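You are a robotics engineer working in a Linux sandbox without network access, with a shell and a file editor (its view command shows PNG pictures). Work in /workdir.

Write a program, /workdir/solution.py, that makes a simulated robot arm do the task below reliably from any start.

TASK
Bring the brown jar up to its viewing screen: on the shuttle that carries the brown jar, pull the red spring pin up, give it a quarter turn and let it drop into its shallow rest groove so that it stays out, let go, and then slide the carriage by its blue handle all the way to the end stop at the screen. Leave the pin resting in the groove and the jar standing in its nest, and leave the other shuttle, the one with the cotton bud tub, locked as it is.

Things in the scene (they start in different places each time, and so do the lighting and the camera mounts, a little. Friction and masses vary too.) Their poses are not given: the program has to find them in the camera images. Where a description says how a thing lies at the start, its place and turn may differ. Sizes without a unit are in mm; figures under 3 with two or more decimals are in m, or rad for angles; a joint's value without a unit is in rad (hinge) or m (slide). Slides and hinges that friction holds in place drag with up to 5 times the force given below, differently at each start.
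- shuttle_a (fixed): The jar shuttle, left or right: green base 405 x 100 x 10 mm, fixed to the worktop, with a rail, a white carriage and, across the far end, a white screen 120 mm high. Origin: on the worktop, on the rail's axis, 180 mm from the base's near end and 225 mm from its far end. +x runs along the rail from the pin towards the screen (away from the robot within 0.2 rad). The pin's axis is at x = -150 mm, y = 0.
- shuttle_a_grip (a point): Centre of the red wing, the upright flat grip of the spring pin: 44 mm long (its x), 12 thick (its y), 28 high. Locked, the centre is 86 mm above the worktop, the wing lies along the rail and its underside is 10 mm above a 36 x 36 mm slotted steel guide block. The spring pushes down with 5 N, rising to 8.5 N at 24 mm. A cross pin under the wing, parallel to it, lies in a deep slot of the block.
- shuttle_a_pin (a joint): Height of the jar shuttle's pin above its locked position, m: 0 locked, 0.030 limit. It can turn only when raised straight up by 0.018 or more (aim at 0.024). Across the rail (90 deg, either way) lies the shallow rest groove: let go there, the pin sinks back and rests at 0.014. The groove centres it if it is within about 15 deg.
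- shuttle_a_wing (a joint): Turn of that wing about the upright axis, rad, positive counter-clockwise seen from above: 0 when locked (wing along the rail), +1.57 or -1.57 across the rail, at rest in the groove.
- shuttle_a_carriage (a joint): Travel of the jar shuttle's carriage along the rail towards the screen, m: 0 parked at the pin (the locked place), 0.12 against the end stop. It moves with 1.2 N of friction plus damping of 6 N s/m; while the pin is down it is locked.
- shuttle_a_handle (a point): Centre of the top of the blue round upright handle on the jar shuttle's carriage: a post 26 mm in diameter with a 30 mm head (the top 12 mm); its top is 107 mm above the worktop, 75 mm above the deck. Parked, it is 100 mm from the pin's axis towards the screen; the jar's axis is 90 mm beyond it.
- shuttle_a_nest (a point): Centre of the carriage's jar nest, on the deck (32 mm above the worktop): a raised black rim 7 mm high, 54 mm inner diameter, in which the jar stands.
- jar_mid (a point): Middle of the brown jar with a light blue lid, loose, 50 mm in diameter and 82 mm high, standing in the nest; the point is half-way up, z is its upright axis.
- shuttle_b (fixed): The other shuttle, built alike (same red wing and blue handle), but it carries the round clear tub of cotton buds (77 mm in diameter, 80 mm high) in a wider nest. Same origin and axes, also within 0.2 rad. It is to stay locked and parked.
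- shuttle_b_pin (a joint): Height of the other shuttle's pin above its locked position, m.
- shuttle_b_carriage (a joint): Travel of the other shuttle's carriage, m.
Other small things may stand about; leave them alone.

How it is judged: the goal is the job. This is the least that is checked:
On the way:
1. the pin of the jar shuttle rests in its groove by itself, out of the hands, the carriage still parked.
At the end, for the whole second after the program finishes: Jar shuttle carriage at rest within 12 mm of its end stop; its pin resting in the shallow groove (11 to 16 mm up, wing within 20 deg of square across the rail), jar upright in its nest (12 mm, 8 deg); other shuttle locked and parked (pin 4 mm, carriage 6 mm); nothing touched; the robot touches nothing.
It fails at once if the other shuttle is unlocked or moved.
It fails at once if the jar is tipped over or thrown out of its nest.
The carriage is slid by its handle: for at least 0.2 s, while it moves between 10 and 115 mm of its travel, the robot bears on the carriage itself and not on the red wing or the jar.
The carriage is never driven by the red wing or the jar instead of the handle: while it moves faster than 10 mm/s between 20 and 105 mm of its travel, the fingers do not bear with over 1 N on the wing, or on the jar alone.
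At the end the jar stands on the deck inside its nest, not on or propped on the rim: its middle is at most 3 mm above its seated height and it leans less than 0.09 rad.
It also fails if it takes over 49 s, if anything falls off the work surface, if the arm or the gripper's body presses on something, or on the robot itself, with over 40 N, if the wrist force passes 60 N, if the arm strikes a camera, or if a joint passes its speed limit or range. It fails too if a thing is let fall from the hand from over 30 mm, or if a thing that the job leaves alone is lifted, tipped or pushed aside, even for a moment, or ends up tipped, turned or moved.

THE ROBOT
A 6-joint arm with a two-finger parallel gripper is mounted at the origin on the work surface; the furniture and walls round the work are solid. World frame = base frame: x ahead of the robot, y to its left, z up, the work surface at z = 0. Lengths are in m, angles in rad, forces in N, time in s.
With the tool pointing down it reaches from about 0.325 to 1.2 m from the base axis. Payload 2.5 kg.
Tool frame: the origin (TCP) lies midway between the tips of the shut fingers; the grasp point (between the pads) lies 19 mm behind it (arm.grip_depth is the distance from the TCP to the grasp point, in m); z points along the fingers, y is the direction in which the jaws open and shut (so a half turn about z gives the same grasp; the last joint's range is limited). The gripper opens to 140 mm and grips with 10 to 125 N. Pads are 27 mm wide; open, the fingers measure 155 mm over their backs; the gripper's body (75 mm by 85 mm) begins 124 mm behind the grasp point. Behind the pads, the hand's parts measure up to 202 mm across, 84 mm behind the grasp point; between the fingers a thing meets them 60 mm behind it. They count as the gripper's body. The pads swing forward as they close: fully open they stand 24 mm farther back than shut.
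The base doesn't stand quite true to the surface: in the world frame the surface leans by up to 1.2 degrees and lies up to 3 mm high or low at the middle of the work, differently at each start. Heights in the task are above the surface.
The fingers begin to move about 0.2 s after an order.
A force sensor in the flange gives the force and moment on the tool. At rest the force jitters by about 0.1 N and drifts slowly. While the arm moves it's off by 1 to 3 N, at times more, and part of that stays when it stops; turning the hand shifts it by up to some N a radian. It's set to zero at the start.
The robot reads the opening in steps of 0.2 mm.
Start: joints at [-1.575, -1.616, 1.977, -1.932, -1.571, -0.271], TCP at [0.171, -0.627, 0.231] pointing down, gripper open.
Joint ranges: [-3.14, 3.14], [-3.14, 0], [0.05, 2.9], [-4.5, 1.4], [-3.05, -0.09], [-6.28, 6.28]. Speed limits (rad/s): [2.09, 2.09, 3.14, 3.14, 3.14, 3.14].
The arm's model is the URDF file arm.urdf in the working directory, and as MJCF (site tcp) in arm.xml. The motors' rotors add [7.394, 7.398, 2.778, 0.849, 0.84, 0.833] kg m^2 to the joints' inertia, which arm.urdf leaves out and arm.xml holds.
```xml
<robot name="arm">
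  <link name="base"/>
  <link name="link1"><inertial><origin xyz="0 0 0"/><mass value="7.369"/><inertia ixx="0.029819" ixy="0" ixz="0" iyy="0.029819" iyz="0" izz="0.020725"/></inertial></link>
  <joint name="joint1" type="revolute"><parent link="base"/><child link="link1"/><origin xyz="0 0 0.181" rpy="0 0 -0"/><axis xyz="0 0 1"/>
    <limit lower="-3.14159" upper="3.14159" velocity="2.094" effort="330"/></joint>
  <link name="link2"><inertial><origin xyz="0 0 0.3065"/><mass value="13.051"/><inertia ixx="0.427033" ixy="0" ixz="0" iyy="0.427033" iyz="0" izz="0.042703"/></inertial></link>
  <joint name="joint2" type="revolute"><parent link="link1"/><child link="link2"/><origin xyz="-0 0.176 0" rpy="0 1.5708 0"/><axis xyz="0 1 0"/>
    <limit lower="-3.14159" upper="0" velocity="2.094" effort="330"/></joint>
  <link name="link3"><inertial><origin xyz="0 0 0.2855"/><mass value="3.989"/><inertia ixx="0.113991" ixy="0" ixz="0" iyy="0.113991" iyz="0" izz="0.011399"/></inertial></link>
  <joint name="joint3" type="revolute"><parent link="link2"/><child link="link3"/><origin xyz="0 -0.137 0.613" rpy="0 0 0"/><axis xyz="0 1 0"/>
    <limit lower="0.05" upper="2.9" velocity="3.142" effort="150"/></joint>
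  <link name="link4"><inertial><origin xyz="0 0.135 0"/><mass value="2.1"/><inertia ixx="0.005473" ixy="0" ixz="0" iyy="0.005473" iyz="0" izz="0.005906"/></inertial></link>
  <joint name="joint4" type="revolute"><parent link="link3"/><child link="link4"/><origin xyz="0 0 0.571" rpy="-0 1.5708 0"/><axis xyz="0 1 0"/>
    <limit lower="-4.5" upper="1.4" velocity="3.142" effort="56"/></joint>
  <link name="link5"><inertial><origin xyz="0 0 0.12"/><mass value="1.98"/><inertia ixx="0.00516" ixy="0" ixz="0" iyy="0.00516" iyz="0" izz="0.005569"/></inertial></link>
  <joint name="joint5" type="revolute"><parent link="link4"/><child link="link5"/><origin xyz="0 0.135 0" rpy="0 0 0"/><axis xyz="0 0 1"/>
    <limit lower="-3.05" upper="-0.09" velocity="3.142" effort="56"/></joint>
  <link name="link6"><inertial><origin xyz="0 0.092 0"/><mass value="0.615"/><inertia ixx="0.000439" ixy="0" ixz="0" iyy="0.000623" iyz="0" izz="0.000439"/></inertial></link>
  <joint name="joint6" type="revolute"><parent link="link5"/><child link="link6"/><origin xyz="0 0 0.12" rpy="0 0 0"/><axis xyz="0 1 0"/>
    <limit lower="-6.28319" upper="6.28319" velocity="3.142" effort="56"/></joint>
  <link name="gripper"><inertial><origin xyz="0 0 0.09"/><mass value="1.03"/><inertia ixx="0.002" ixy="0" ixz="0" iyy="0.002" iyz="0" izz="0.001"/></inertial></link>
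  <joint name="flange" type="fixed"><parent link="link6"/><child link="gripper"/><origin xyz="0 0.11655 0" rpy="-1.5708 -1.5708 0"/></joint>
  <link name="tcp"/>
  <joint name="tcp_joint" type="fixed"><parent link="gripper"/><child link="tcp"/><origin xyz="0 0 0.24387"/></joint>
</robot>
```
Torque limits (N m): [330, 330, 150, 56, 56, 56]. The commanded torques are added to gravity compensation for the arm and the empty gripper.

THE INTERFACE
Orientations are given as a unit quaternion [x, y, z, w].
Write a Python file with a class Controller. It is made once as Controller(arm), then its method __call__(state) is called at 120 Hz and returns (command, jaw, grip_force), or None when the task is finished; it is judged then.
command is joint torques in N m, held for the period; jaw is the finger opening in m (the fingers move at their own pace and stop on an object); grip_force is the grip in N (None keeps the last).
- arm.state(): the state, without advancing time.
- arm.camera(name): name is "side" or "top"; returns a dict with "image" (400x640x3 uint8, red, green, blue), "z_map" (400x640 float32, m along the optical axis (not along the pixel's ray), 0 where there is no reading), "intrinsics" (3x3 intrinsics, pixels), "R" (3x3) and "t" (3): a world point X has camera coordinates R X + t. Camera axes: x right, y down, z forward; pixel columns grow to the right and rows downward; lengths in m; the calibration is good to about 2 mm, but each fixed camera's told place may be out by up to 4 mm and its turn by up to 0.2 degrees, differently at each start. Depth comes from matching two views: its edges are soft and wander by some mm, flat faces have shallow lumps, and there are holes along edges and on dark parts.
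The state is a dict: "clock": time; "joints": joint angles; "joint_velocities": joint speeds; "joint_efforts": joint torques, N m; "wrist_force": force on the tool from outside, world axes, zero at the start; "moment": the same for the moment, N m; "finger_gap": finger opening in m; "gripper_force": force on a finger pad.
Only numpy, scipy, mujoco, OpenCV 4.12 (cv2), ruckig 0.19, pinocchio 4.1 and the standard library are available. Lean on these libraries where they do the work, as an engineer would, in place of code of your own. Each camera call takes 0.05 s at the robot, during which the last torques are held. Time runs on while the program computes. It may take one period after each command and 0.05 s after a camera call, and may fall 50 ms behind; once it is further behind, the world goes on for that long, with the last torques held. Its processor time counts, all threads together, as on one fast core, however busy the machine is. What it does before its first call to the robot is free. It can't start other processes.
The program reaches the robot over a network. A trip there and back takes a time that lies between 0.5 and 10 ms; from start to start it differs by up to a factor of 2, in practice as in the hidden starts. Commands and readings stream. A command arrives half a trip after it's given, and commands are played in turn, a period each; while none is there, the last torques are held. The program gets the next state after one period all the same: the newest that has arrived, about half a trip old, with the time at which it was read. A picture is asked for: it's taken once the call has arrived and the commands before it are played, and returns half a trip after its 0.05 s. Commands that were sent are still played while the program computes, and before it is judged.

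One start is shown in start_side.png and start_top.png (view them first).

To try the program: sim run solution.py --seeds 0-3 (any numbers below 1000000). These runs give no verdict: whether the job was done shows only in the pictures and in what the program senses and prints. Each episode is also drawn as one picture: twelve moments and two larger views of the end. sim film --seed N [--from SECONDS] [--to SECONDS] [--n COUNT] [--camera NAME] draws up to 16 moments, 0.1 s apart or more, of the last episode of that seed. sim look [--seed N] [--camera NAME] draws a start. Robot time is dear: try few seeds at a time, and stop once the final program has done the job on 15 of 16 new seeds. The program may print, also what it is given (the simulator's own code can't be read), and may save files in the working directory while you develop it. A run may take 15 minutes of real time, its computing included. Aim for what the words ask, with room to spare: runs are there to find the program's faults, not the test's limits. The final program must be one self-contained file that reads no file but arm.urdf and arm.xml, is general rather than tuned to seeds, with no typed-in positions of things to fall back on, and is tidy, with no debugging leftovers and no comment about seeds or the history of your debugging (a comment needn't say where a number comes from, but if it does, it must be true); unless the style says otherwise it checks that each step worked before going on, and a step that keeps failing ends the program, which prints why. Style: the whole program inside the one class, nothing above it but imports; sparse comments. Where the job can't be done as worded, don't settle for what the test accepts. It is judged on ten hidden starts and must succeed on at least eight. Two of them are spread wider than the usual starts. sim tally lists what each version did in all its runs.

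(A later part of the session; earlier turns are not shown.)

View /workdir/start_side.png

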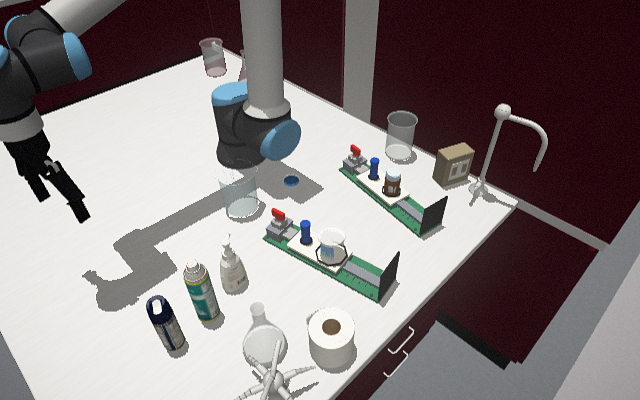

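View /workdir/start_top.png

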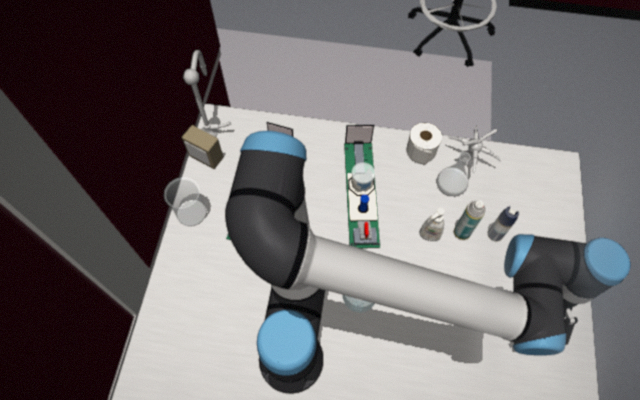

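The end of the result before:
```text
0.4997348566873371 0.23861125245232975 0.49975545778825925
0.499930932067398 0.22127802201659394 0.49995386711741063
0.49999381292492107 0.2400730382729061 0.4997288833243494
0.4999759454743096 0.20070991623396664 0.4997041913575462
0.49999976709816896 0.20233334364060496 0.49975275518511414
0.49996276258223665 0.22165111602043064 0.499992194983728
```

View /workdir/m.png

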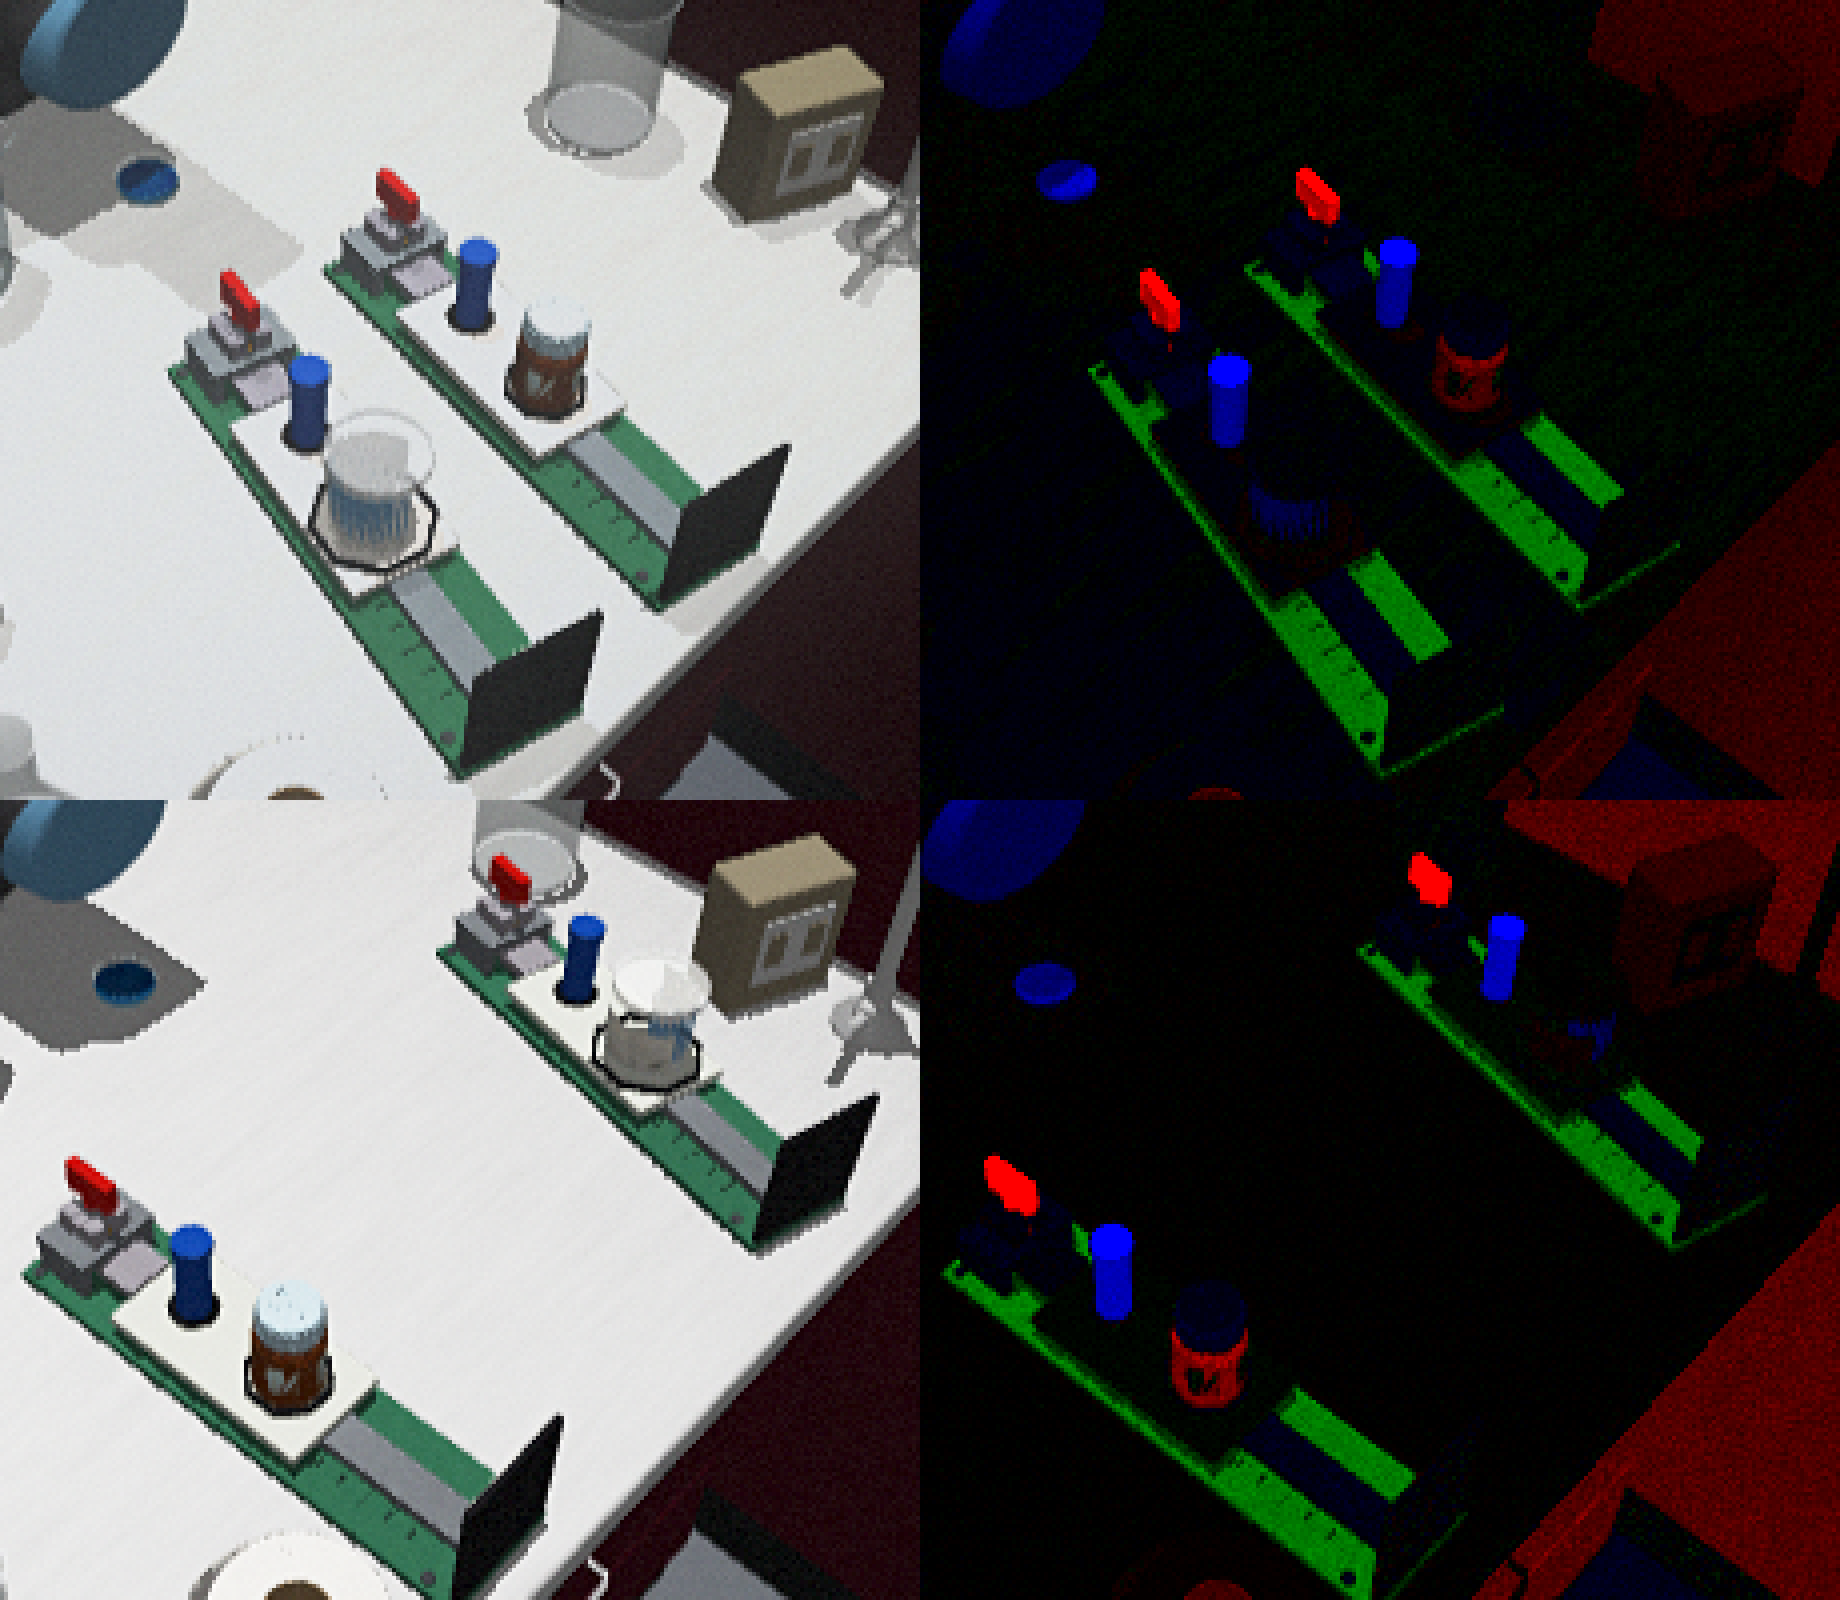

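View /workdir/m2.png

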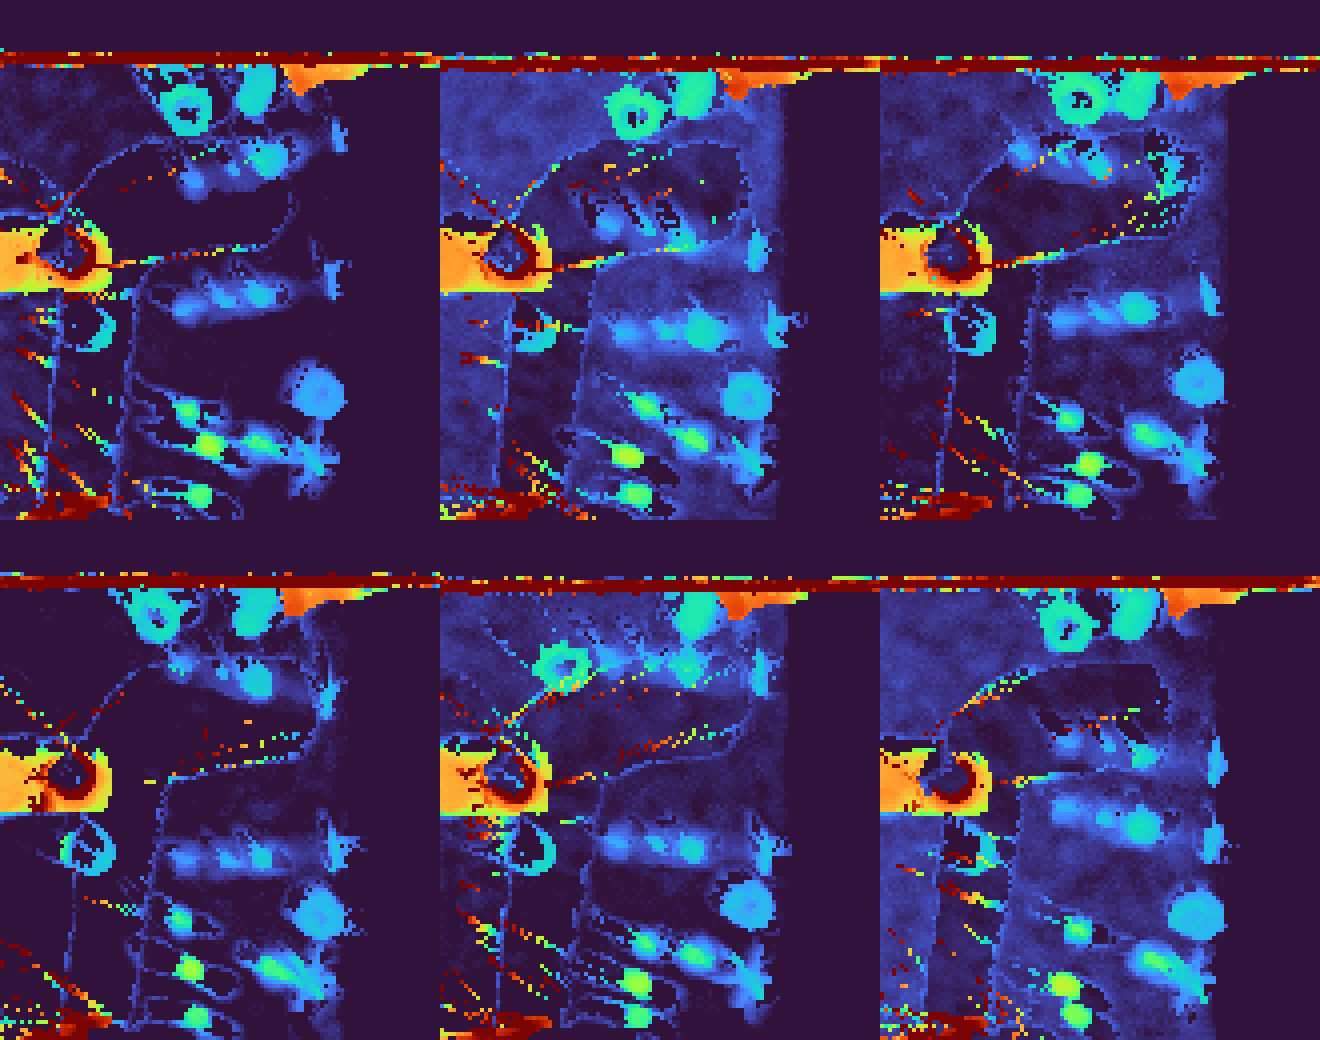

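```bash
cd /workdir; cat > solution.py <<'E'
import itertools
from types import SimpleNamespace

import cv2
import mujoco
import numpy as np
from scipy.spatial.transform import Rotation


class Controller:
    """Parks the jar shuttle's pin in its groove, then slides the carriage to the screen.

    The steps are generators that yield one torque command per period. The cameras place
    the shuttle to some millimetres; the hand gives way to the wrist force to take up the rest.
    """

    class Failure(Exception):
        pass

    DT = 1 / 120
    TRIES = 3
    DEADLINE = 47.0

    # Shuttle: heights above the worktop, distances along the rail from the pin.
    WING_SIZE = np.array([0.044, 0.012, 0.028])
    WING_Z = 0.086
    PIN_RAISED = 0.024
    PIN_REST = 0.014
    HANDLE_X = 0.100
    HANDLE_MID_Z = 0.072
    HANDLE_WIDTH = 0.030
    JAR_X = 0.190
    JAR_BODY_Z = 0.062
    STROKE = 0.120

    # Fingertip heights.
    WING_TIP_Z = 0.077
    HANDLE_TIP_Z = 0.080
    HOVER_Z = 0.170
    TRANSIT_Z = 0.340

    BANDWIDTH = 20.0
    DAMPING = 0.85
    INTEGRAL_RATE = 5.0
    TORQUE_LIMIT = np.array([150.0, 150.0, 80.0, 30.0, 30.0, 30.0])
    ADMITTANCE = 0.002  # m/s per N
    FORCE_LIMIT = 35.0

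    def __init__(self, arm):
        self.arm = arm
        self.model = mujoco.MjModel.from_xml_path("arm.xml")
        self.model.opt.gravity[:] = 0
        self.data = mujoco.MjData(self.model)
        self.jaw, self.grip = 0.14, 15.0
        self.q_ref = None
        self.qd_ref = np.zeros(6)
        self.integral = np.zeros(6)
        self.force = np.zeros(3)
        self.force_zero = np.zeros(3)
        self.steps = self.run()

    def __call__(self, state):
        self.state = state
        if self.q_ref is None:
            self.q_ref = np.array(state["joints"])
        self.force += 0.4 * (state["wrist_force"] - self.force)
        if state["clock"] > self.DEADLINE:
            print("Stopped: out of time")
            return None
        torque = next(self.steps, None)
        return None if torque is None else (torque, self.jaw, self.grip)

    # ---- The job ----

    def run(self):
        try:
            yield from self.attempt("finding the jar shuttle", self.find_shuttle)
            yield from self.travel_to_shuttle()
            yield from self.attempt("parking the pin", self.park_pin)
            yield from self.attempt("sliding the carriage", self.slide_carriage)
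            yield from self.check_result()
            print("Done")
        except self.Failure as why:
            print(f"Stopped: {why}")

    def attempt(self, name, step):
        for _ in range(self.TRIES):
            try:
                return (yield from step())
            except self.Failure as why:
                print(f"Trouble {name}: {why}")
            yield from self.withdraw()
        raise self.Failure(f"{name} failed {self.TRIES} times")

    def find_shuttle(self):
        for name in ("side", "top"):
            view = yield from self.look(name)
            self.fit_worktop(view)
            yield self.servo()
            found = [s for s in self.shuttles(view) if s.brown > 0.25]
            if len(found) == 1:
                self.axes = found[0].axes
                self.seen_pin = found[0].pin
                self.pin = found[0].pin.copy()
                self.lift, self.turn, self.travel = 0.0, 0.0, 0.0
                return
        raise self.Failure("no single shuttle with a brown jar is in sight")

    def travel_to_shuttle(self):
        self.jaw = 0.044
        pos, rot, _ = self.kinematics(self.q_ref)
        self.jaw_sign = -1.0 if rot[:, 1] @ self.axes[:, 1] < 0 else 1.0
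        yield from self.move(np.array([pos[0], pos[1], self.TRANSIT_Z]), rot, 0.8)
        goal = self.at(0, self.TRANSIT_Z)
        guess = self.q_ref.copy()
        guess[0] += np.arctan2(goal[1], goal[0]) - np.arctan2(pos[1], pos[0])
        options = []
        for self.jaw_sign in (1.0, -1.0):
            options.append((self.solve(goal, self.hand(0), guess, 40), self.jaw_sign))
        q, self.jaw_sign = min(options, key=lambda o: abs(o[0][5] - guess[5]))
        if np.linalg.norm(self.kinematics(q)[0] - goal) > 0.001:
            raise self.Failure("the shuttle is out of reach")
        yield from self.move_joints(q, 2.4)

    def park_pin(self):
        start = self.turn
        goal = np.pi / 2 if start > -0.3 else -np.pi / 2
        up, level = self.axes[:, 2], self.axes[:, :2]
        try:
            yield from self.grasp(self.at(0, self.WING_TIP_Z + self.lift), start,
                                  self.WING_SIZE[1], level)
            locked_z = self.tip() @ up - self.lift
            yield from self.shift((self.PIN_RAISED - self.lift) * up, 1.0, level)
            yield from self.hold(0.2, level)
            if self.load() @ up > -2.5:
                raise self.Failure("the spring's pull is not felt")
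            yield from self.move(self.target(), self.hand(goal), 2.2, level)
            yield from self.hold(0.3, level)
            seated = yield from self.probe(-up, 0.017, 0.010, 11.0, level)
            rest = self.tip() @ up - locked_z
            felt = self.tip() - self.pin
            if not seated or abs(rest - self.PIN_REST) > 0.005:
                raise self.Failure(f"no groove felt (pin at {rest * 1e3:.0f} mm)")
            self.pin += level @ level.T @ felt
            trouble = None
        except self.Failure as why:
            trouble = why
        yield from self.withdraw()
        view = yield from self.look("side")
        seen = self.see_wing(view)
        if seen is not None:
            self.lift, self.turn = seen
            if not self.in_groove(*seen):
                raise trouble or self.Failure("the wing is not seen resting in the groove")
        elif trouble:
            raise trouble
        print(f"Pin parked at {self.state['clock']:.1f} s")

    def slide_carriage(self):
        along, across = self.axes[:, 0], self.axes[:, 1:]
        try:
            yield from self.grasp(self.at(self.HANDLE_X + self.travel, self.HANDLE_TIP_Z), 0,
                                  self.HANDLE_WIDTH, across)
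            run = max(self.STROKE - self.travel - 0.014, 0.0)
            yield from self.shift(run * along, 2.2, across)
            stopped = yield from self.probe(along, 0.032, 0.012, 10.0, across)
            if not stopped:
                raise self.Failure("the end stop is not felt")
            yield from self.hold(0.3, self.axes)
            trouble = None
        except self.Failure as why:
            trouble = why
        felt = (self.tip() - self.pin) @ along - self.HANDLE_X
        yield from self.withdraw()
        view = yield from self.look("side")
        seen = self.see_travel(view)
        self.travel = float(np.clip(felt if seen is None else seen, 0, self.STROKE))
        if self.travel < self.STROKE - 0.008:
            raise trouble or self.Failure(f"the carriage is at {self.travel * 1e3:.0f} mm")
        print(f"Carriage at {self.travel * 1e3:.0f} mm at {self.state['clock']:.1f} s")

    def check_result(self):
        view = yield from self.look("side")
        seen = self.see_wing(view)
        if seen is not None and not self.in_groove(*seen):
            raise self.Failure("the pin has left its groove")
        yield from self.hold(0.3)

    def in_groove(self, lift, turn):
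        return abs(lift - self.PIN_REST) < 0.005 and abs(turn) > np.radians(65)

    def grasp(self, pos, turn, width, free):
        rot = self.hand(turn)
        self.jaw, self.grip = width + 0.032, 15.0
        above = pos + self.axes[:, 2] * (self.HOVER_Z - (pos - self.pin) @ self.axes[:, 2])
        yield from self.move(above, rot, 1.3)
        yield from self.hold(0.1)
        self.force_zero = self.force.copy()
        yield from self.move(pos, rot, 1.3, limit=12.0)
        yield from self.hold(0.2)
        self.force_zero = self.force.copy()
        # Close gradually, so that the hand centres itself on the part.
        while self.jaw > width - 0.010:
            self.jaw -= 0.040 * self.DT
            yield from self.hold(self.DT, free)
        yield from self.hold(0.4, free)
        self.jaw, self.grip = 0.0, 50.0
        yield from self.hold(0.5, free)
        gap = self.state["finger_gap"]
        if abs(gap - width) > 0.006:
            raise self.Failure(f"the fingers closed to {gap * 1e3:.0f} mm")

    def withdraw(self):
        if self.jaw < self.state["finger_gap"]:
            self.jaw = min(self.state["finger_gap"] + 0.022, 0.14)
        yield from self.hold(0.7)
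        rise = self.HOVER_Z - self.target()[2]
        if rise > 0.02:
            yield from self.shift(rise * self.axes[:, 2], 1.0, limit=np.inf)

    def at(self, along, height):
        return self.pin + self.axes @ [along, 0, height]

    def hand(self, turn):
        down = np.diag([-self.jaw_sign, self.jaw_sign, -1.0])
        return self.axes @ Rotation.from_euler("z", turn).as_matrix() @ down

    # ---- Vision ----

    def look(self, name):
        yield from self.hold(0.2)
        shot = self.arm.camera(name)
        yield self.servo()
        r, g, b = cv2.split(shot["image"].astype(np.int16))
        # Channel differences, unlike saturation, survive haze.
        redness, blueness = r - np.maximum(g, b), b - np.maximum(r, g)
        view = SimpleNamespace(
            K=shot["intrinsics"], R=shot["R"], eye=-shot["R"].T @ shot["t"], depth=shot["z_map"],
            red=(redness > 45) & (4 * abs(g - b) < redness),
            blue=(blueness > 22) & (b - g > g - r),
            brown=(r - g > 10) & (r - b > 18) & (g >= b))
        yield self.servo()
        return view

    @staticmethod
    def rays(view, pixels):
        """World rays through the pixels, scaled to unit depth."""
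        flat = (pixels - view.K[:2, 2]) / np.diag(view.K)[:2]
        return np.concatenate([flat, np.ones_like(flat[..., :1])], axis=-1) @ view.R

    @staticmethod
    def project(view, points):
        image = (points - view.eye) @ view.R.T @ view.K.T
        return image[..., :2] / image[..., 2:]

    def fit_worktop(self, view):
        v, u = np.mgrid[:view.depth.shape[0]:4, :view.depth.shape[1]:4].reshape(2, -1)
        points = view.eye + self.rays(view, np.c_[u, v]) * view.depth[v, u, None]
        points = points[(abs(points[:, 2]) < 0.04) & (points[:, 0] > 0.1)
                        & (np.hypot(points[:, 0], points[:, 1]) < 0.9)]
        if len(points) < 200:
            raise self.Failure("the worktop is not in sight")
        terms = np.c_[points[:, :2], np.ones(len(points))]
        keep = np.ones(len(points), bool)
        for band in (0.015, 0.008, 0.006, 0.005, 0.005):
            plane = np.linalg.lstsq(terms[keep], points[keep, 2], rcond=None)[0]
            keep = abs(terms @ plane - points[:, 2]) < band
        normal = np.array([-plane[0], -plane[1], 1.0])
        self.normal = normal / np.linalg.norm(normal)
        self.offset = plane[2] * self.normal[2]

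    def blobs(self, view, mask, height, areas):
        """Patches of the given area (m^2) and height, each with its foot on the worktop."""
        count, labels, stats, centres = cv2.connectedComponentsWithStats(mask.astype(np.uint8))
        found = []
        for i in np.flatnonzero(stats[1:count, 4] >= 15) + 1:
            ray = self.rays(view, centres[i])
            depth = (self.offset + height - view.eye @ self.normal) / (ray @ self.normal)
            area = stats[i, 4] * (depth / view.K[0, 0]) ** 2
            if depth < 0 or not areas[0] < area < areas[1]:
                continue
            x, y, w, h = stats[i, :4]
            v, u = np.nonzero(labels[y:y + h, x:x + w] == i)
            measured = view.depth[v + y, u + x]
            if measured.any() and abs(np.median(measured[measured > 0]) - depth) > 0.06:
                continue
            found.append(SimpleNamespace(foot=view.eye + depth * ray - height * self.normal,
                                         ray=ray, pixels=np.c_[u + x, v + y]))
        return found

    def wings(self, view, lift=0.0):
        return self.blobs(view, view.red, self.WING_Z + lift, (3e-4, 2e-3))

    def handles(self, view):
        return self.blobs(view, view.blue, self.HANDLE_MID_Z, (7e-4, 3.5e-3))

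    def shuttles(self, view):
        found = []
        for wing, handle in itertools.product(self.wings(view), self.handles(view)):
            span = handle.foot - wing.foot
            along = span / np.linalg.norm(span)
            if abs(np.linalg.norm(span) - self.HANDLE_X) > 0.015 or along[0] < 0.8:
                continue
            jar = wing.foot + self.JAR_X * along + self.JAR_BODY_Z * self.normal
            u, v = np.rint(self.project(view, jar)).astype(int)
            patch = view.brown[max(v - 6, 0):v + 7, max(u - 6, 0):u + 7]
            found.append(SimpleNamespace(
                pin=wing.foot, brown=patch.mean() if patch.size else 0.0,
                axes=np.c_[along, np.cross(self.normal, along), self.normal]))
        return found

    def see_wing(self, view):
        """The wing's lift and turn, or None if it is hidden."""
        near = [w for w in self.wings(view, self.PIN_REST)
                if np.linalg.norm(w.foot - self.seen_pin) < 0.03]
        if len(near) != 1:
            return None
        wing = near[0]
        locked = self.seen_pin + self.WING_Z * self.normal
        lift = np.linalg.lstsq(np.c_[self.normal, -wing.ray], view.eye - locked, rcond=None)[0][0]
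        corners = np.array(list(itertools.product((-0.5, 0.5), repeat=3))) * self.WING_SIZE
        spread = np.cov(wing.pixels.T)

        def mismatch(turn):
            box = Rotation.from_euler("z", turn).apply(corners) @ self.axes.T + locked
            m = cv2.moments(cv2.convexHull(self.project(view, box).astype(np.float32)))
            model = np.array([[m["mu20"], m["mu11"]], [m["mu11"], m["mu02"]]]) / m["m00"]
            return np.linalg.norm(model - spread)

        turn = min(np.radians(np.arange(-90, 91, 5)), key=mismatch)
        return (0.0, 0.0) if lift < 0.007 else (lift, turn)

    def see_travel(self, view):
        """The carriage's travel, or None if its handle is hidden."""
        for handle in self.handles(view):
            x, y, _ = (handle.foot - self.seen_pin) @ self.axes
            if abs(y) < 0.02 and -0.02 < x - self.HANDLE_X < self.STROKE + 0.02:
                return x - self.HANDLE_X
        return None

    # ---- Motion ----

    def kinematics(self, q):
        self.data.qpos[:] = q
        mujoco.mj_kinematics(self.model, self.data)
        mujoco.mj_comPos(self.model, self.data)
        jacobian = np.zeros((6, 6))
        mujoco.mj_jacSite(self.model, self.data, jacobian[:3], jacobian[3:], 0)
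        return self.data.site_xpos[0].copy(), self.data.site_xmat[0].reshape(3, 3).copy(), jacobian

    def solve(self, pos, rot, q, iterations):
        for _ in range(iterations):
            p, r, jacobian = self.kinematics(q)
            step = np.linalg.solve(jacobian, np.r_[pos - p, Rotation.from_matrix(rot @ r.T).as_rotvec()])
            q = q + step * min(1.0, 0.2 / (abs(step).max() + 1e-12))
        return q

    def tip(self):
        return self.kinematics(self.state["joints"])[0]

    def target(self):
        return self.kinematics(self.q_ref)[0]

    def load(self):
        return self.force - self.force_zero

    def servo(self, qd_ref=0.0):
        """Computed-torque control of the joints towards q_ref."""
        q, qd = self.state["joints"], self.state["joint_velocities"]
        feedforward = np.clip((qd_ref - self.qd_ref) / self.DT, -6, 6)
        self.qd_ref = qd_ref + np.zeros(6)
        error = self.q_ref - q
        self.integral = np.clip(self.integral + self.INTEGRAL_RATE * self.DT * error, -0.03, 0.03)
        self.data.qpos[:], self.data.qvel[:] = q, qd
        self.data.qacc[:] = (feedforward + self.BANDWIDTH ** 2 * (error + self.integral)
                             + 2 * self.DAMPING * self.BANDWIDTH * (self.qd_ref - qd))
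        mujoco.mj_inverse(self.model, self.data)
        return np.clip(self.data.qfrc_inverse, -self.TORQUE_LIMIT, self.TORQUE_LIMIT)

    def advance(self, twist, free=None, limit=np.inf):
        """One period at the given twist, giving way to force along the columns of free."""
        load = self.load()
        if np.linalg.norm(load) > limit:
            raise self.Failure(f"blocked with {np.linalg.norm(load):.0f} N")
        jacobian = self.kinematics(self.q_ref)[2]
        qd = np.linalg.solve(jacobian, twist)
        self.q_ref = self.q_ref + qd * self.DT
        if free is not None:
            push = free @ free.T @ load
            give = self.ADMITTANCE * push * max(0.0, 1 - 1 / (np.linalg.norm(push) + 1e-9))
            self.q_ref += np.linalg.solve(jacobian, np.r_[give, 0, 0, 0]) * self.DT
        return self.servo(qd)

    def rates(self, duration):
        """Progress per second, period by period, of a minimum-jerk move."""
        s = np.linspace(0, 1, round(duration / self.DT) + 1)
        return np.diff(s ** 3 * (10 - 15 * s + 6 * s ** 2)) / self.DT

    def hold(self, duration, free=None):
        for _ in range(round(duration / self.DT)):
            yield self.advance(np.zeros(6), free)

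    def move(self, pos, rot, duration, free=None, limit=FORCE_LIMIT):
        p, r, _ = self.kinematics(self.q_ref)
        change = np.r_[pos - p, Rotation.from_matrix(rot @ r.T).as_rotvec()]
        for rate in self.rates(duration):
            yield self.advance(rate * change, free, limit)

    def shift(self, offset, duration, free=None, limit=FORCE_LIMIT):
        pos, rot, _ = self.kinematics(self.q_ref)
        yield from self.move(pos + offset, rot, duration, free, limit)

    def move_joints(self, q, duration):
        change = q - self.q_ref
        for rate in self.rates(duration):
            self.q_ref = self.q_ref + rate * change * self.DT
            yield self.servo(rate * change)

    def probe(self, direction, distance, speed, resistance, free):
        """Creeps along direction; True once the force against it has risen by resistance."""
        before = self.force @ direction
        for i in range(round(distance / speed / self.DT)):
            if before - self.force @ direction > resistance:
                return True
            velocity = direction * speed * min(1.0, (i + 1) / 12)
            yield self.advance(np.r_[velocity, 0, 0, 0], free, self.FORCE_LIMIT)
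        return False
E
cat > off.py <<'E'
import pickle,glob,numpy as np,time
from solution import Controller
np.set_printoptions(precision=4,suppress=True,linewidth=150)
for f in sorted(glob.glob('data/c*')):
    d=pickle.load(open(f,'rb'));print(f)
    class A:
        def camera(s,n):return d[n][0]
    for n in ('side','top'):
        c=Controller(A());c.state=dict(joints=np.array([-1.575,-1.616,1.977,-1.932,-1.571,-.271]),joint_velocities=np.zeros(6));c.q_ref=c.state['joints']
        g=c.look(n)
        try:
            while 1:next(g)
        except StopIteration as e:v=e.value
        t=time.time();c.fit_worktop(v);t1=time.time();S=c.shuttles(v);t2=time.time()
        for s in S:
            c.axes=s.axes;c.seen_pin=s.pin
            print(' ',n,s.pin,'yaw %.3f brown %.2f'%(np.arctan2(s.axes[1,0],s.axes[0,0]),s.brown),c.see_wing(v),'%.4f'%c.see_travel(v),'%.3f %.3f'%(t1-t,t2-t1))
E
python3 off.py
```

```text
data/c_1799213399110714556.pkl
  side [ 0.4815  0.194  -0.0077] yaw 0.315 brown 0.01 (0.0, 0.0) -0.0002 0.003 0.002
  side [ 0.4586 -0.1221 -0.0068] yaw 0.198 brown 0.44 (0.0, 0.0) -0.0005 0.003 0.002
  top [ 0.4627 -0.1203 -0.0077] yaw 0.186 brown 0.44 (0.0, 0.0) -0.0002 0.001 0.001
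data/c_1799213400028422792.pkl
  side [0.4235 0.0895 0.0052] yaw -0.182 brown 0.60 (0.0, 0.0) -0.0012 0.001 0.001
  side [ 0.4648 -0.179   0.0015] yaw 0.023 brown 0.00 (0.0, 0.0) -0.0015 0.001 0.001
  top [ 0.4639 -0.1827  0.0134] yaw 0.018 brown 0.00 (0.0, 0.0) -0.0002 0.001 0.001
data/c_1799213468903616126.pkl
  side [0.3599 0.2642 0.0041] yaw -0.145 brown 0.55 (0.0, 0.0) -0.0007 0.001 0.001
  side [ 0.457  -0.1522 -0.0025] yaw 0.165 brown 0.00 (0.0, 0.0) -0.0016 0.001 0.001
  top [ 0.4566 -0.1524  0.0025] yaw 0.151 brown 0.00 (0.0, 0.0) 0.0003 0.001 0.001
data/c_1799213469002946517.pkl
  side [ 0.4592  0.2877 -0.0081] yaw -0.215 brown 0.00 (0.0, 0.0) -0.0018 0.001 0.001
  side [ 0.465  -0.197  -0.0094] yaw 0.045 brown 0.43 (0.0, 0.0) -0.0004 0.001 0.001
  top [ 0.471  -0.2033 -0.0084] yaw 0.036 brown 0.41 (0.0, 0.0) -0.0003 0.001 0.001
data/c_1799213469364676655.pkl
  side [0.4324 0.2979 0.0091] yaw -0.101 brown 0.01 (0.0, 0.0) -0.0014 0.001 0.001
  side [ 0.4437 -0.1545  0.0001] yaw -0.072 brown 0.50 (0.0, 0.0) -0.0013 0.001 0.001
  top [ 0.4443 -0.1537 -0.0025] yaw -0.094 brown 0.36 (0.0, 0.0) 0.0000 0.001 0.001
data/c_1799213469748682900.pkl
  side [0.4668 0.1011 0.0013] yaw -0.196 brown 0.41 (0.0, 0.0) 0.0031 0.001 0.001
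  side [ 0.4663 -0.0706  0.0017] yaw -0.253 brown 0.00 (0.0, 0.0) 0.0009 0.001 0.001
  top [ 0.4627 -0.0744  0.0104] yaw -0.240 brown 0.00 (0.0, 0.0) 0.0013 0.001 0.001
```

```bash
cd /workdir; cat > mk.sh <<'E'
sed 's/^class Controller:/class Base:/' solution.py > dbg.py
cat >> dbg.py <<'P'

import pickle,time
class Controller(Base):
    def __init__(s,arm):
        super().__init__(arm); s.log=[]; s.views=[]
    def __call__(s,st):
        o=super().__call__(st)
        if o is None:
            n='data/l_%d.pkl'%time.time_ns(); print(n); pickle.dump((s.log,s.views),open(n,'wb'))
        else: s.log.append(np.r_[st['clock'],st['joints'],s.q_ref,st['joint_velocities'],o[0],st['wrist_force'],st['moment'],s.force_zero,st['finger_gap'],st['gripper_force'],s.tip(),s.target()])
        return o
    def see_wing(s,v):
        r=super().see_wing(v); print('wing',r,'seen',s.seen_pin.round(4),'corr',((s.pin-s.seen_pin)@s.axes*1e3).round(1)); return r
    def probe(s,d,*a):
        p=s.tip(); r=yield from super().probe(d,*a); print('probe',r,round((s.tip()-p)@d*1e3,1),((s.tip()-s.pin)@s.axes*1e3).round(1),s.load()@s.axes); return r
P
E
cat > plot.py <<'E'
import pickle,sys,numpy as np,cv2
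L=np.array(pickle.load(open(sys.argv[1],'rb'))[0]);t=L[:,0]
P=[('qerr mrad',(L[:,7:13]-L[:,1:7])*1e3),('tau',L[:,19:25]),('F',L[:,25:28]),('M',L[:,28:31]),('gap mm, gripF',L[:,34:36]*[1e3,1]),('tip err mm',(L[:,39:42]-L[:,36:39])*1e3)]
W,H=1700,210;im=np.full((H*len(P),W,3),255,'u1');C=[(0,0,255),(0,160,0),(255,0,0),(0,170,200),(200,0,200),(0,0,0)]
for k,(n,Y) in enumerate(P):
    lo,hi=Y.min(),Y.max();X=t/t[-1]*(W-1);f=lambda y:k*H+H-8-(y-lo)/(hi-lo)*(H-16)
    for s in range(int(t[-1])+1):
        x=int(s/t[-1]*W);cv2.line(im,(x,k*H),(x,k*H+H),(225,)*3);cv2.putText(im,str(s),(x,k*H+H-2),0,.4,(90,)*3)
    cv2.line(im,(0,int(f(0))),(W,int(f(0))),(170,)*3)
    for j in range(Y.shape[1]):cv2.polylines(im,[np.c_[X,f(Y[:,j])].astype('i4')],False,C[j])
    cv2.putText(im,f'{n} [{lo:.2f},{hi:.2f}]',(5,k*H+15),0,.55,(0,0,0))
cv2.imwrite('m.png',im)
E
sh mk.sh; sim run dbg.py --seeds 0; python3 plot.py $(ls data/l_* | tail -1); ls pics
```

View /workdir/m.png

```text
seed 0: ran (27.77 s)
  peaks (forces smoothed over 0.04 s; joint_speed as a share of its limit): {'wrist_N': 22.91, 'joint_speed': 0.72}
  printed:
    probe True 9.9 [ 1.5 -5.6 90.9] [-4.44082831 -0.26564295  1.80029974]
    wing (np.float64(0.01335026926105936), np.float64(-1.5707963267948966)) seen [0.4234 0.0897 0.005 ] corr [ 1.5 -5.6  0. ]
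    Pin parked at 15.1 s
    probe True 14.1 [220.    1.   80.9] [-13.01412141  -0.4322931    3.51569789]
    Carriage at 119 mm at 25.9 s
    wing (np.float64(0.013623573381083972), np.float64(-1.5707963267948966)) seen [0.4234 0.0897 0.005 ] corr [ 1.5 -5.6  0. ]
    Done
    data/l_1799213642938471205.pkl
seed 0 drawn, picture: /workdir/pics/film_7_0.png
1 run
film_7_0.png
look_1.png
look_2.png
look_3.png
look_4.png
look_5.png
look_6.png
```

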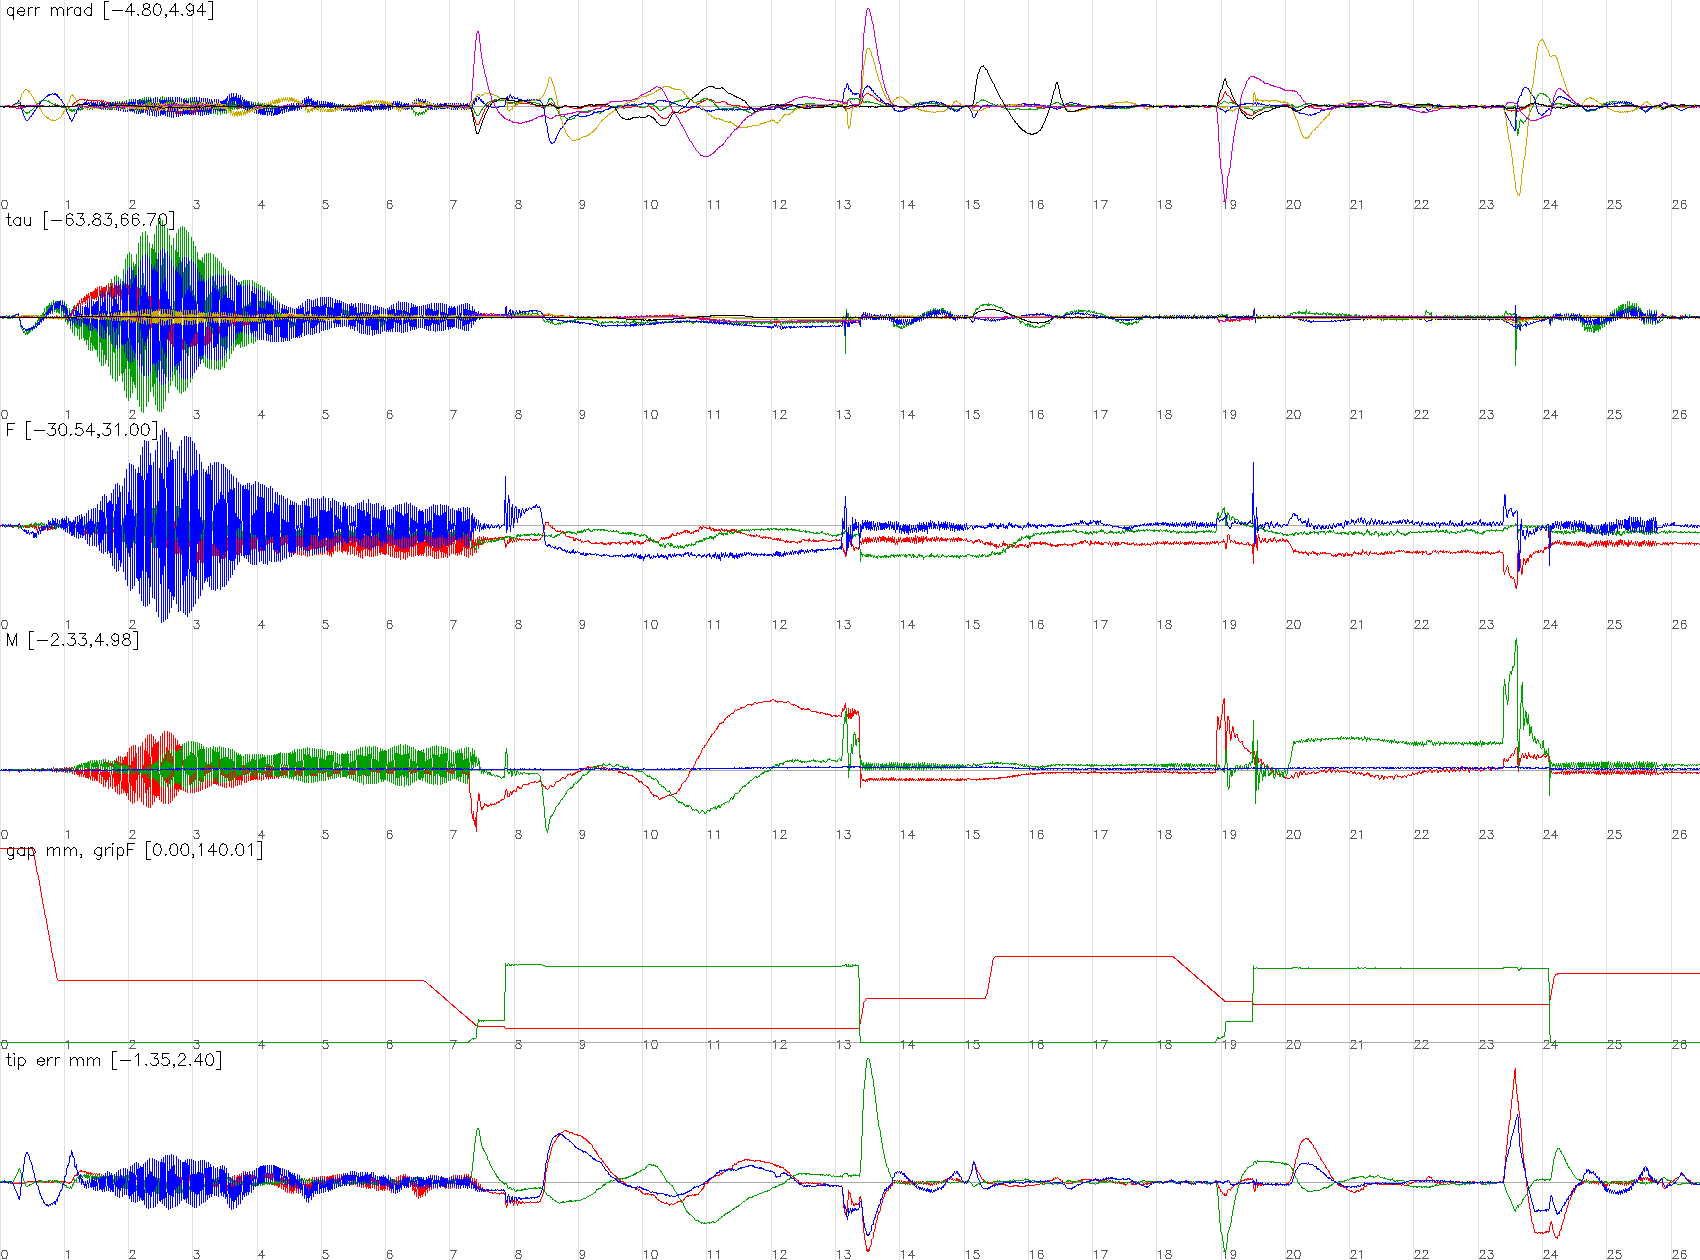

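View /workdir/pics/film_7_0.png

```bash
cd /workdir; cat > an.py <<'E'
import pickle,glob,numpy as np,mujoco
np.set_printoptions(precision=3,suppress=True,linewidth=170)
L=np.array(pickle.load(open(sorted(glob.glob('data/l_*'))[0],'rb'))[0]);t=L[:,0]
print(np.unique(np.diff(t).round(4),return_counts=True))
m=mujoco.MjModel.from_xml_path('arm.xml');d=mujoco.MjData(m)
for a,b in ((2,3),(5,7),(24.7,25.6)):
    k=(t>a)&(t<b);n=k.sum();w=np.hanning(n)[:,None]
    F=lambda X:np.fft.rfft((X-X.mean(0))*w,axis=0)/n*4
    T=F(L[k,19:25]);V=F(L[k,13:19]);Q=F(L[k,1:7]);f=np.fft.rfftfreq(n,1/120);i=np.argmax(abs(T[:,2])*(f>4));om=2*np.pi*f[i]
    d.qpos[:]=L[k,1:7].mean(0);mujoco.mj_forward(m,d);M=np.zeros((6,6));mujoco.mj_fullM(m,M,d.qM) if hasattr(d,'qM') else None
    Vr=np.linalg.solve(M,T[i])/(1j*om)
    print(f[i],abs(T[i]),'\n V/Vrigid',abs(V[i]/Vr),np.degrees(np.angle(V[i]/Vr)),'\n V/(jwQ)',abs(V[i]/Q[i]/om),np.degrees(np.angle(V[i]/Q[i]/1j)))
print(np.diag(M))
k=(t>17.7)&(t<18.2);print(L[k,13:19].std(0),L[k,19:25].mean(0),L[k,19:25].std(0))
i=np.searchsorted(t,2.5);print(L[i:i+14][:,[0,14,15,20,21,27]])
E
python3 an.py
```

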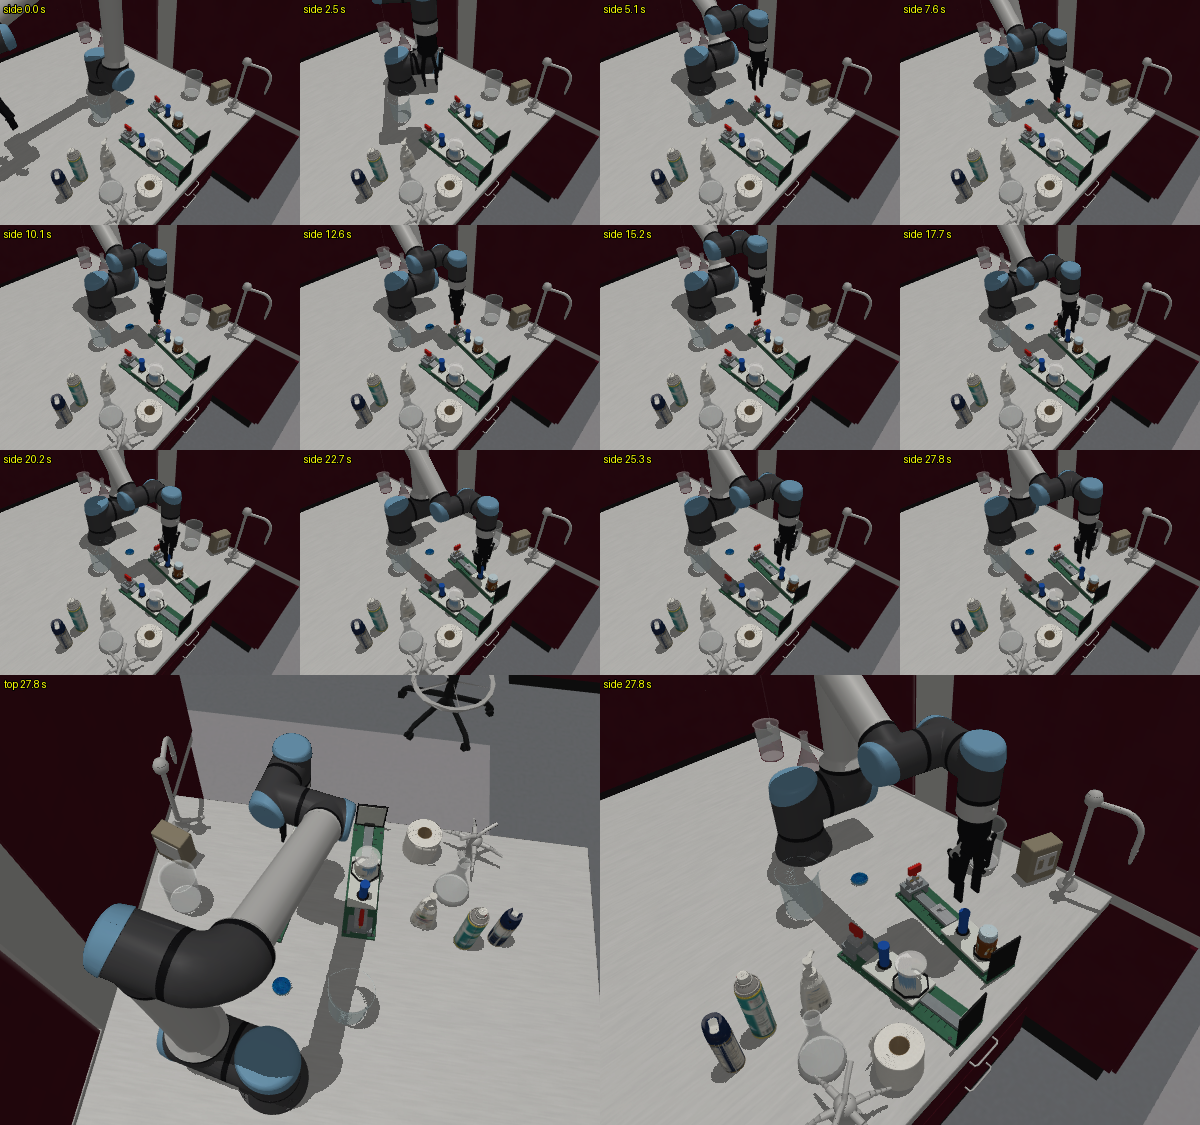

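```text
(array([0.008, 0.008, 0.067, 0.075]), array([2094, 1046,    2,    2]))
Traceback (most recent call last):
  File "/workdir/an.py", line 10, in <module>
    d.qpos[:]=L[k,1:7].mean(0);mujoco.mj_forward(m,d);M=np.zeros((6,6));mujoco.mj_fullM(m,M,d.qM) if hasattr(d,'qM') else None
                                                                        ~~~~~~~~~~~~~~~^^^^^^^^^^
TypeError: mj_fullM(): incompatible function arguments. The following argument types are supported:
    1. (m: mujoco._structs.MjModel, d: mujoco._structs.MjData, dst: typing.Annotated[numpy.typing.NDArray[numpy.float64], "[m, n]", "flags.writeable", "flags.c_contiguous"]) -> None

Invoked with: <mujoco._structs.MjModel object at 0x7ff600b67d30>, array([[0., 0., 0., 0., 0., 0.],
       [0., 0., 0., 0., 0., 0.],
       [0., 0., 0., 0., 0., 0.],
       [0., 0., 0., 0., 0., 0.],
       [0., 0., 0., 0., 0., 0.],
       [0., 0., 0., 0., 0., 0.]]), array([ 9.461, 12.897, -1.231,  5.716,  1.565,  0.091,  0.963,  0.372,  0.124,  0.048,  0.897, -0.   , -0.002, -0.001,  0.128,  0.835, -0.   ,  0.   ,  0.   ,  0.   ,
       -0.002])
```

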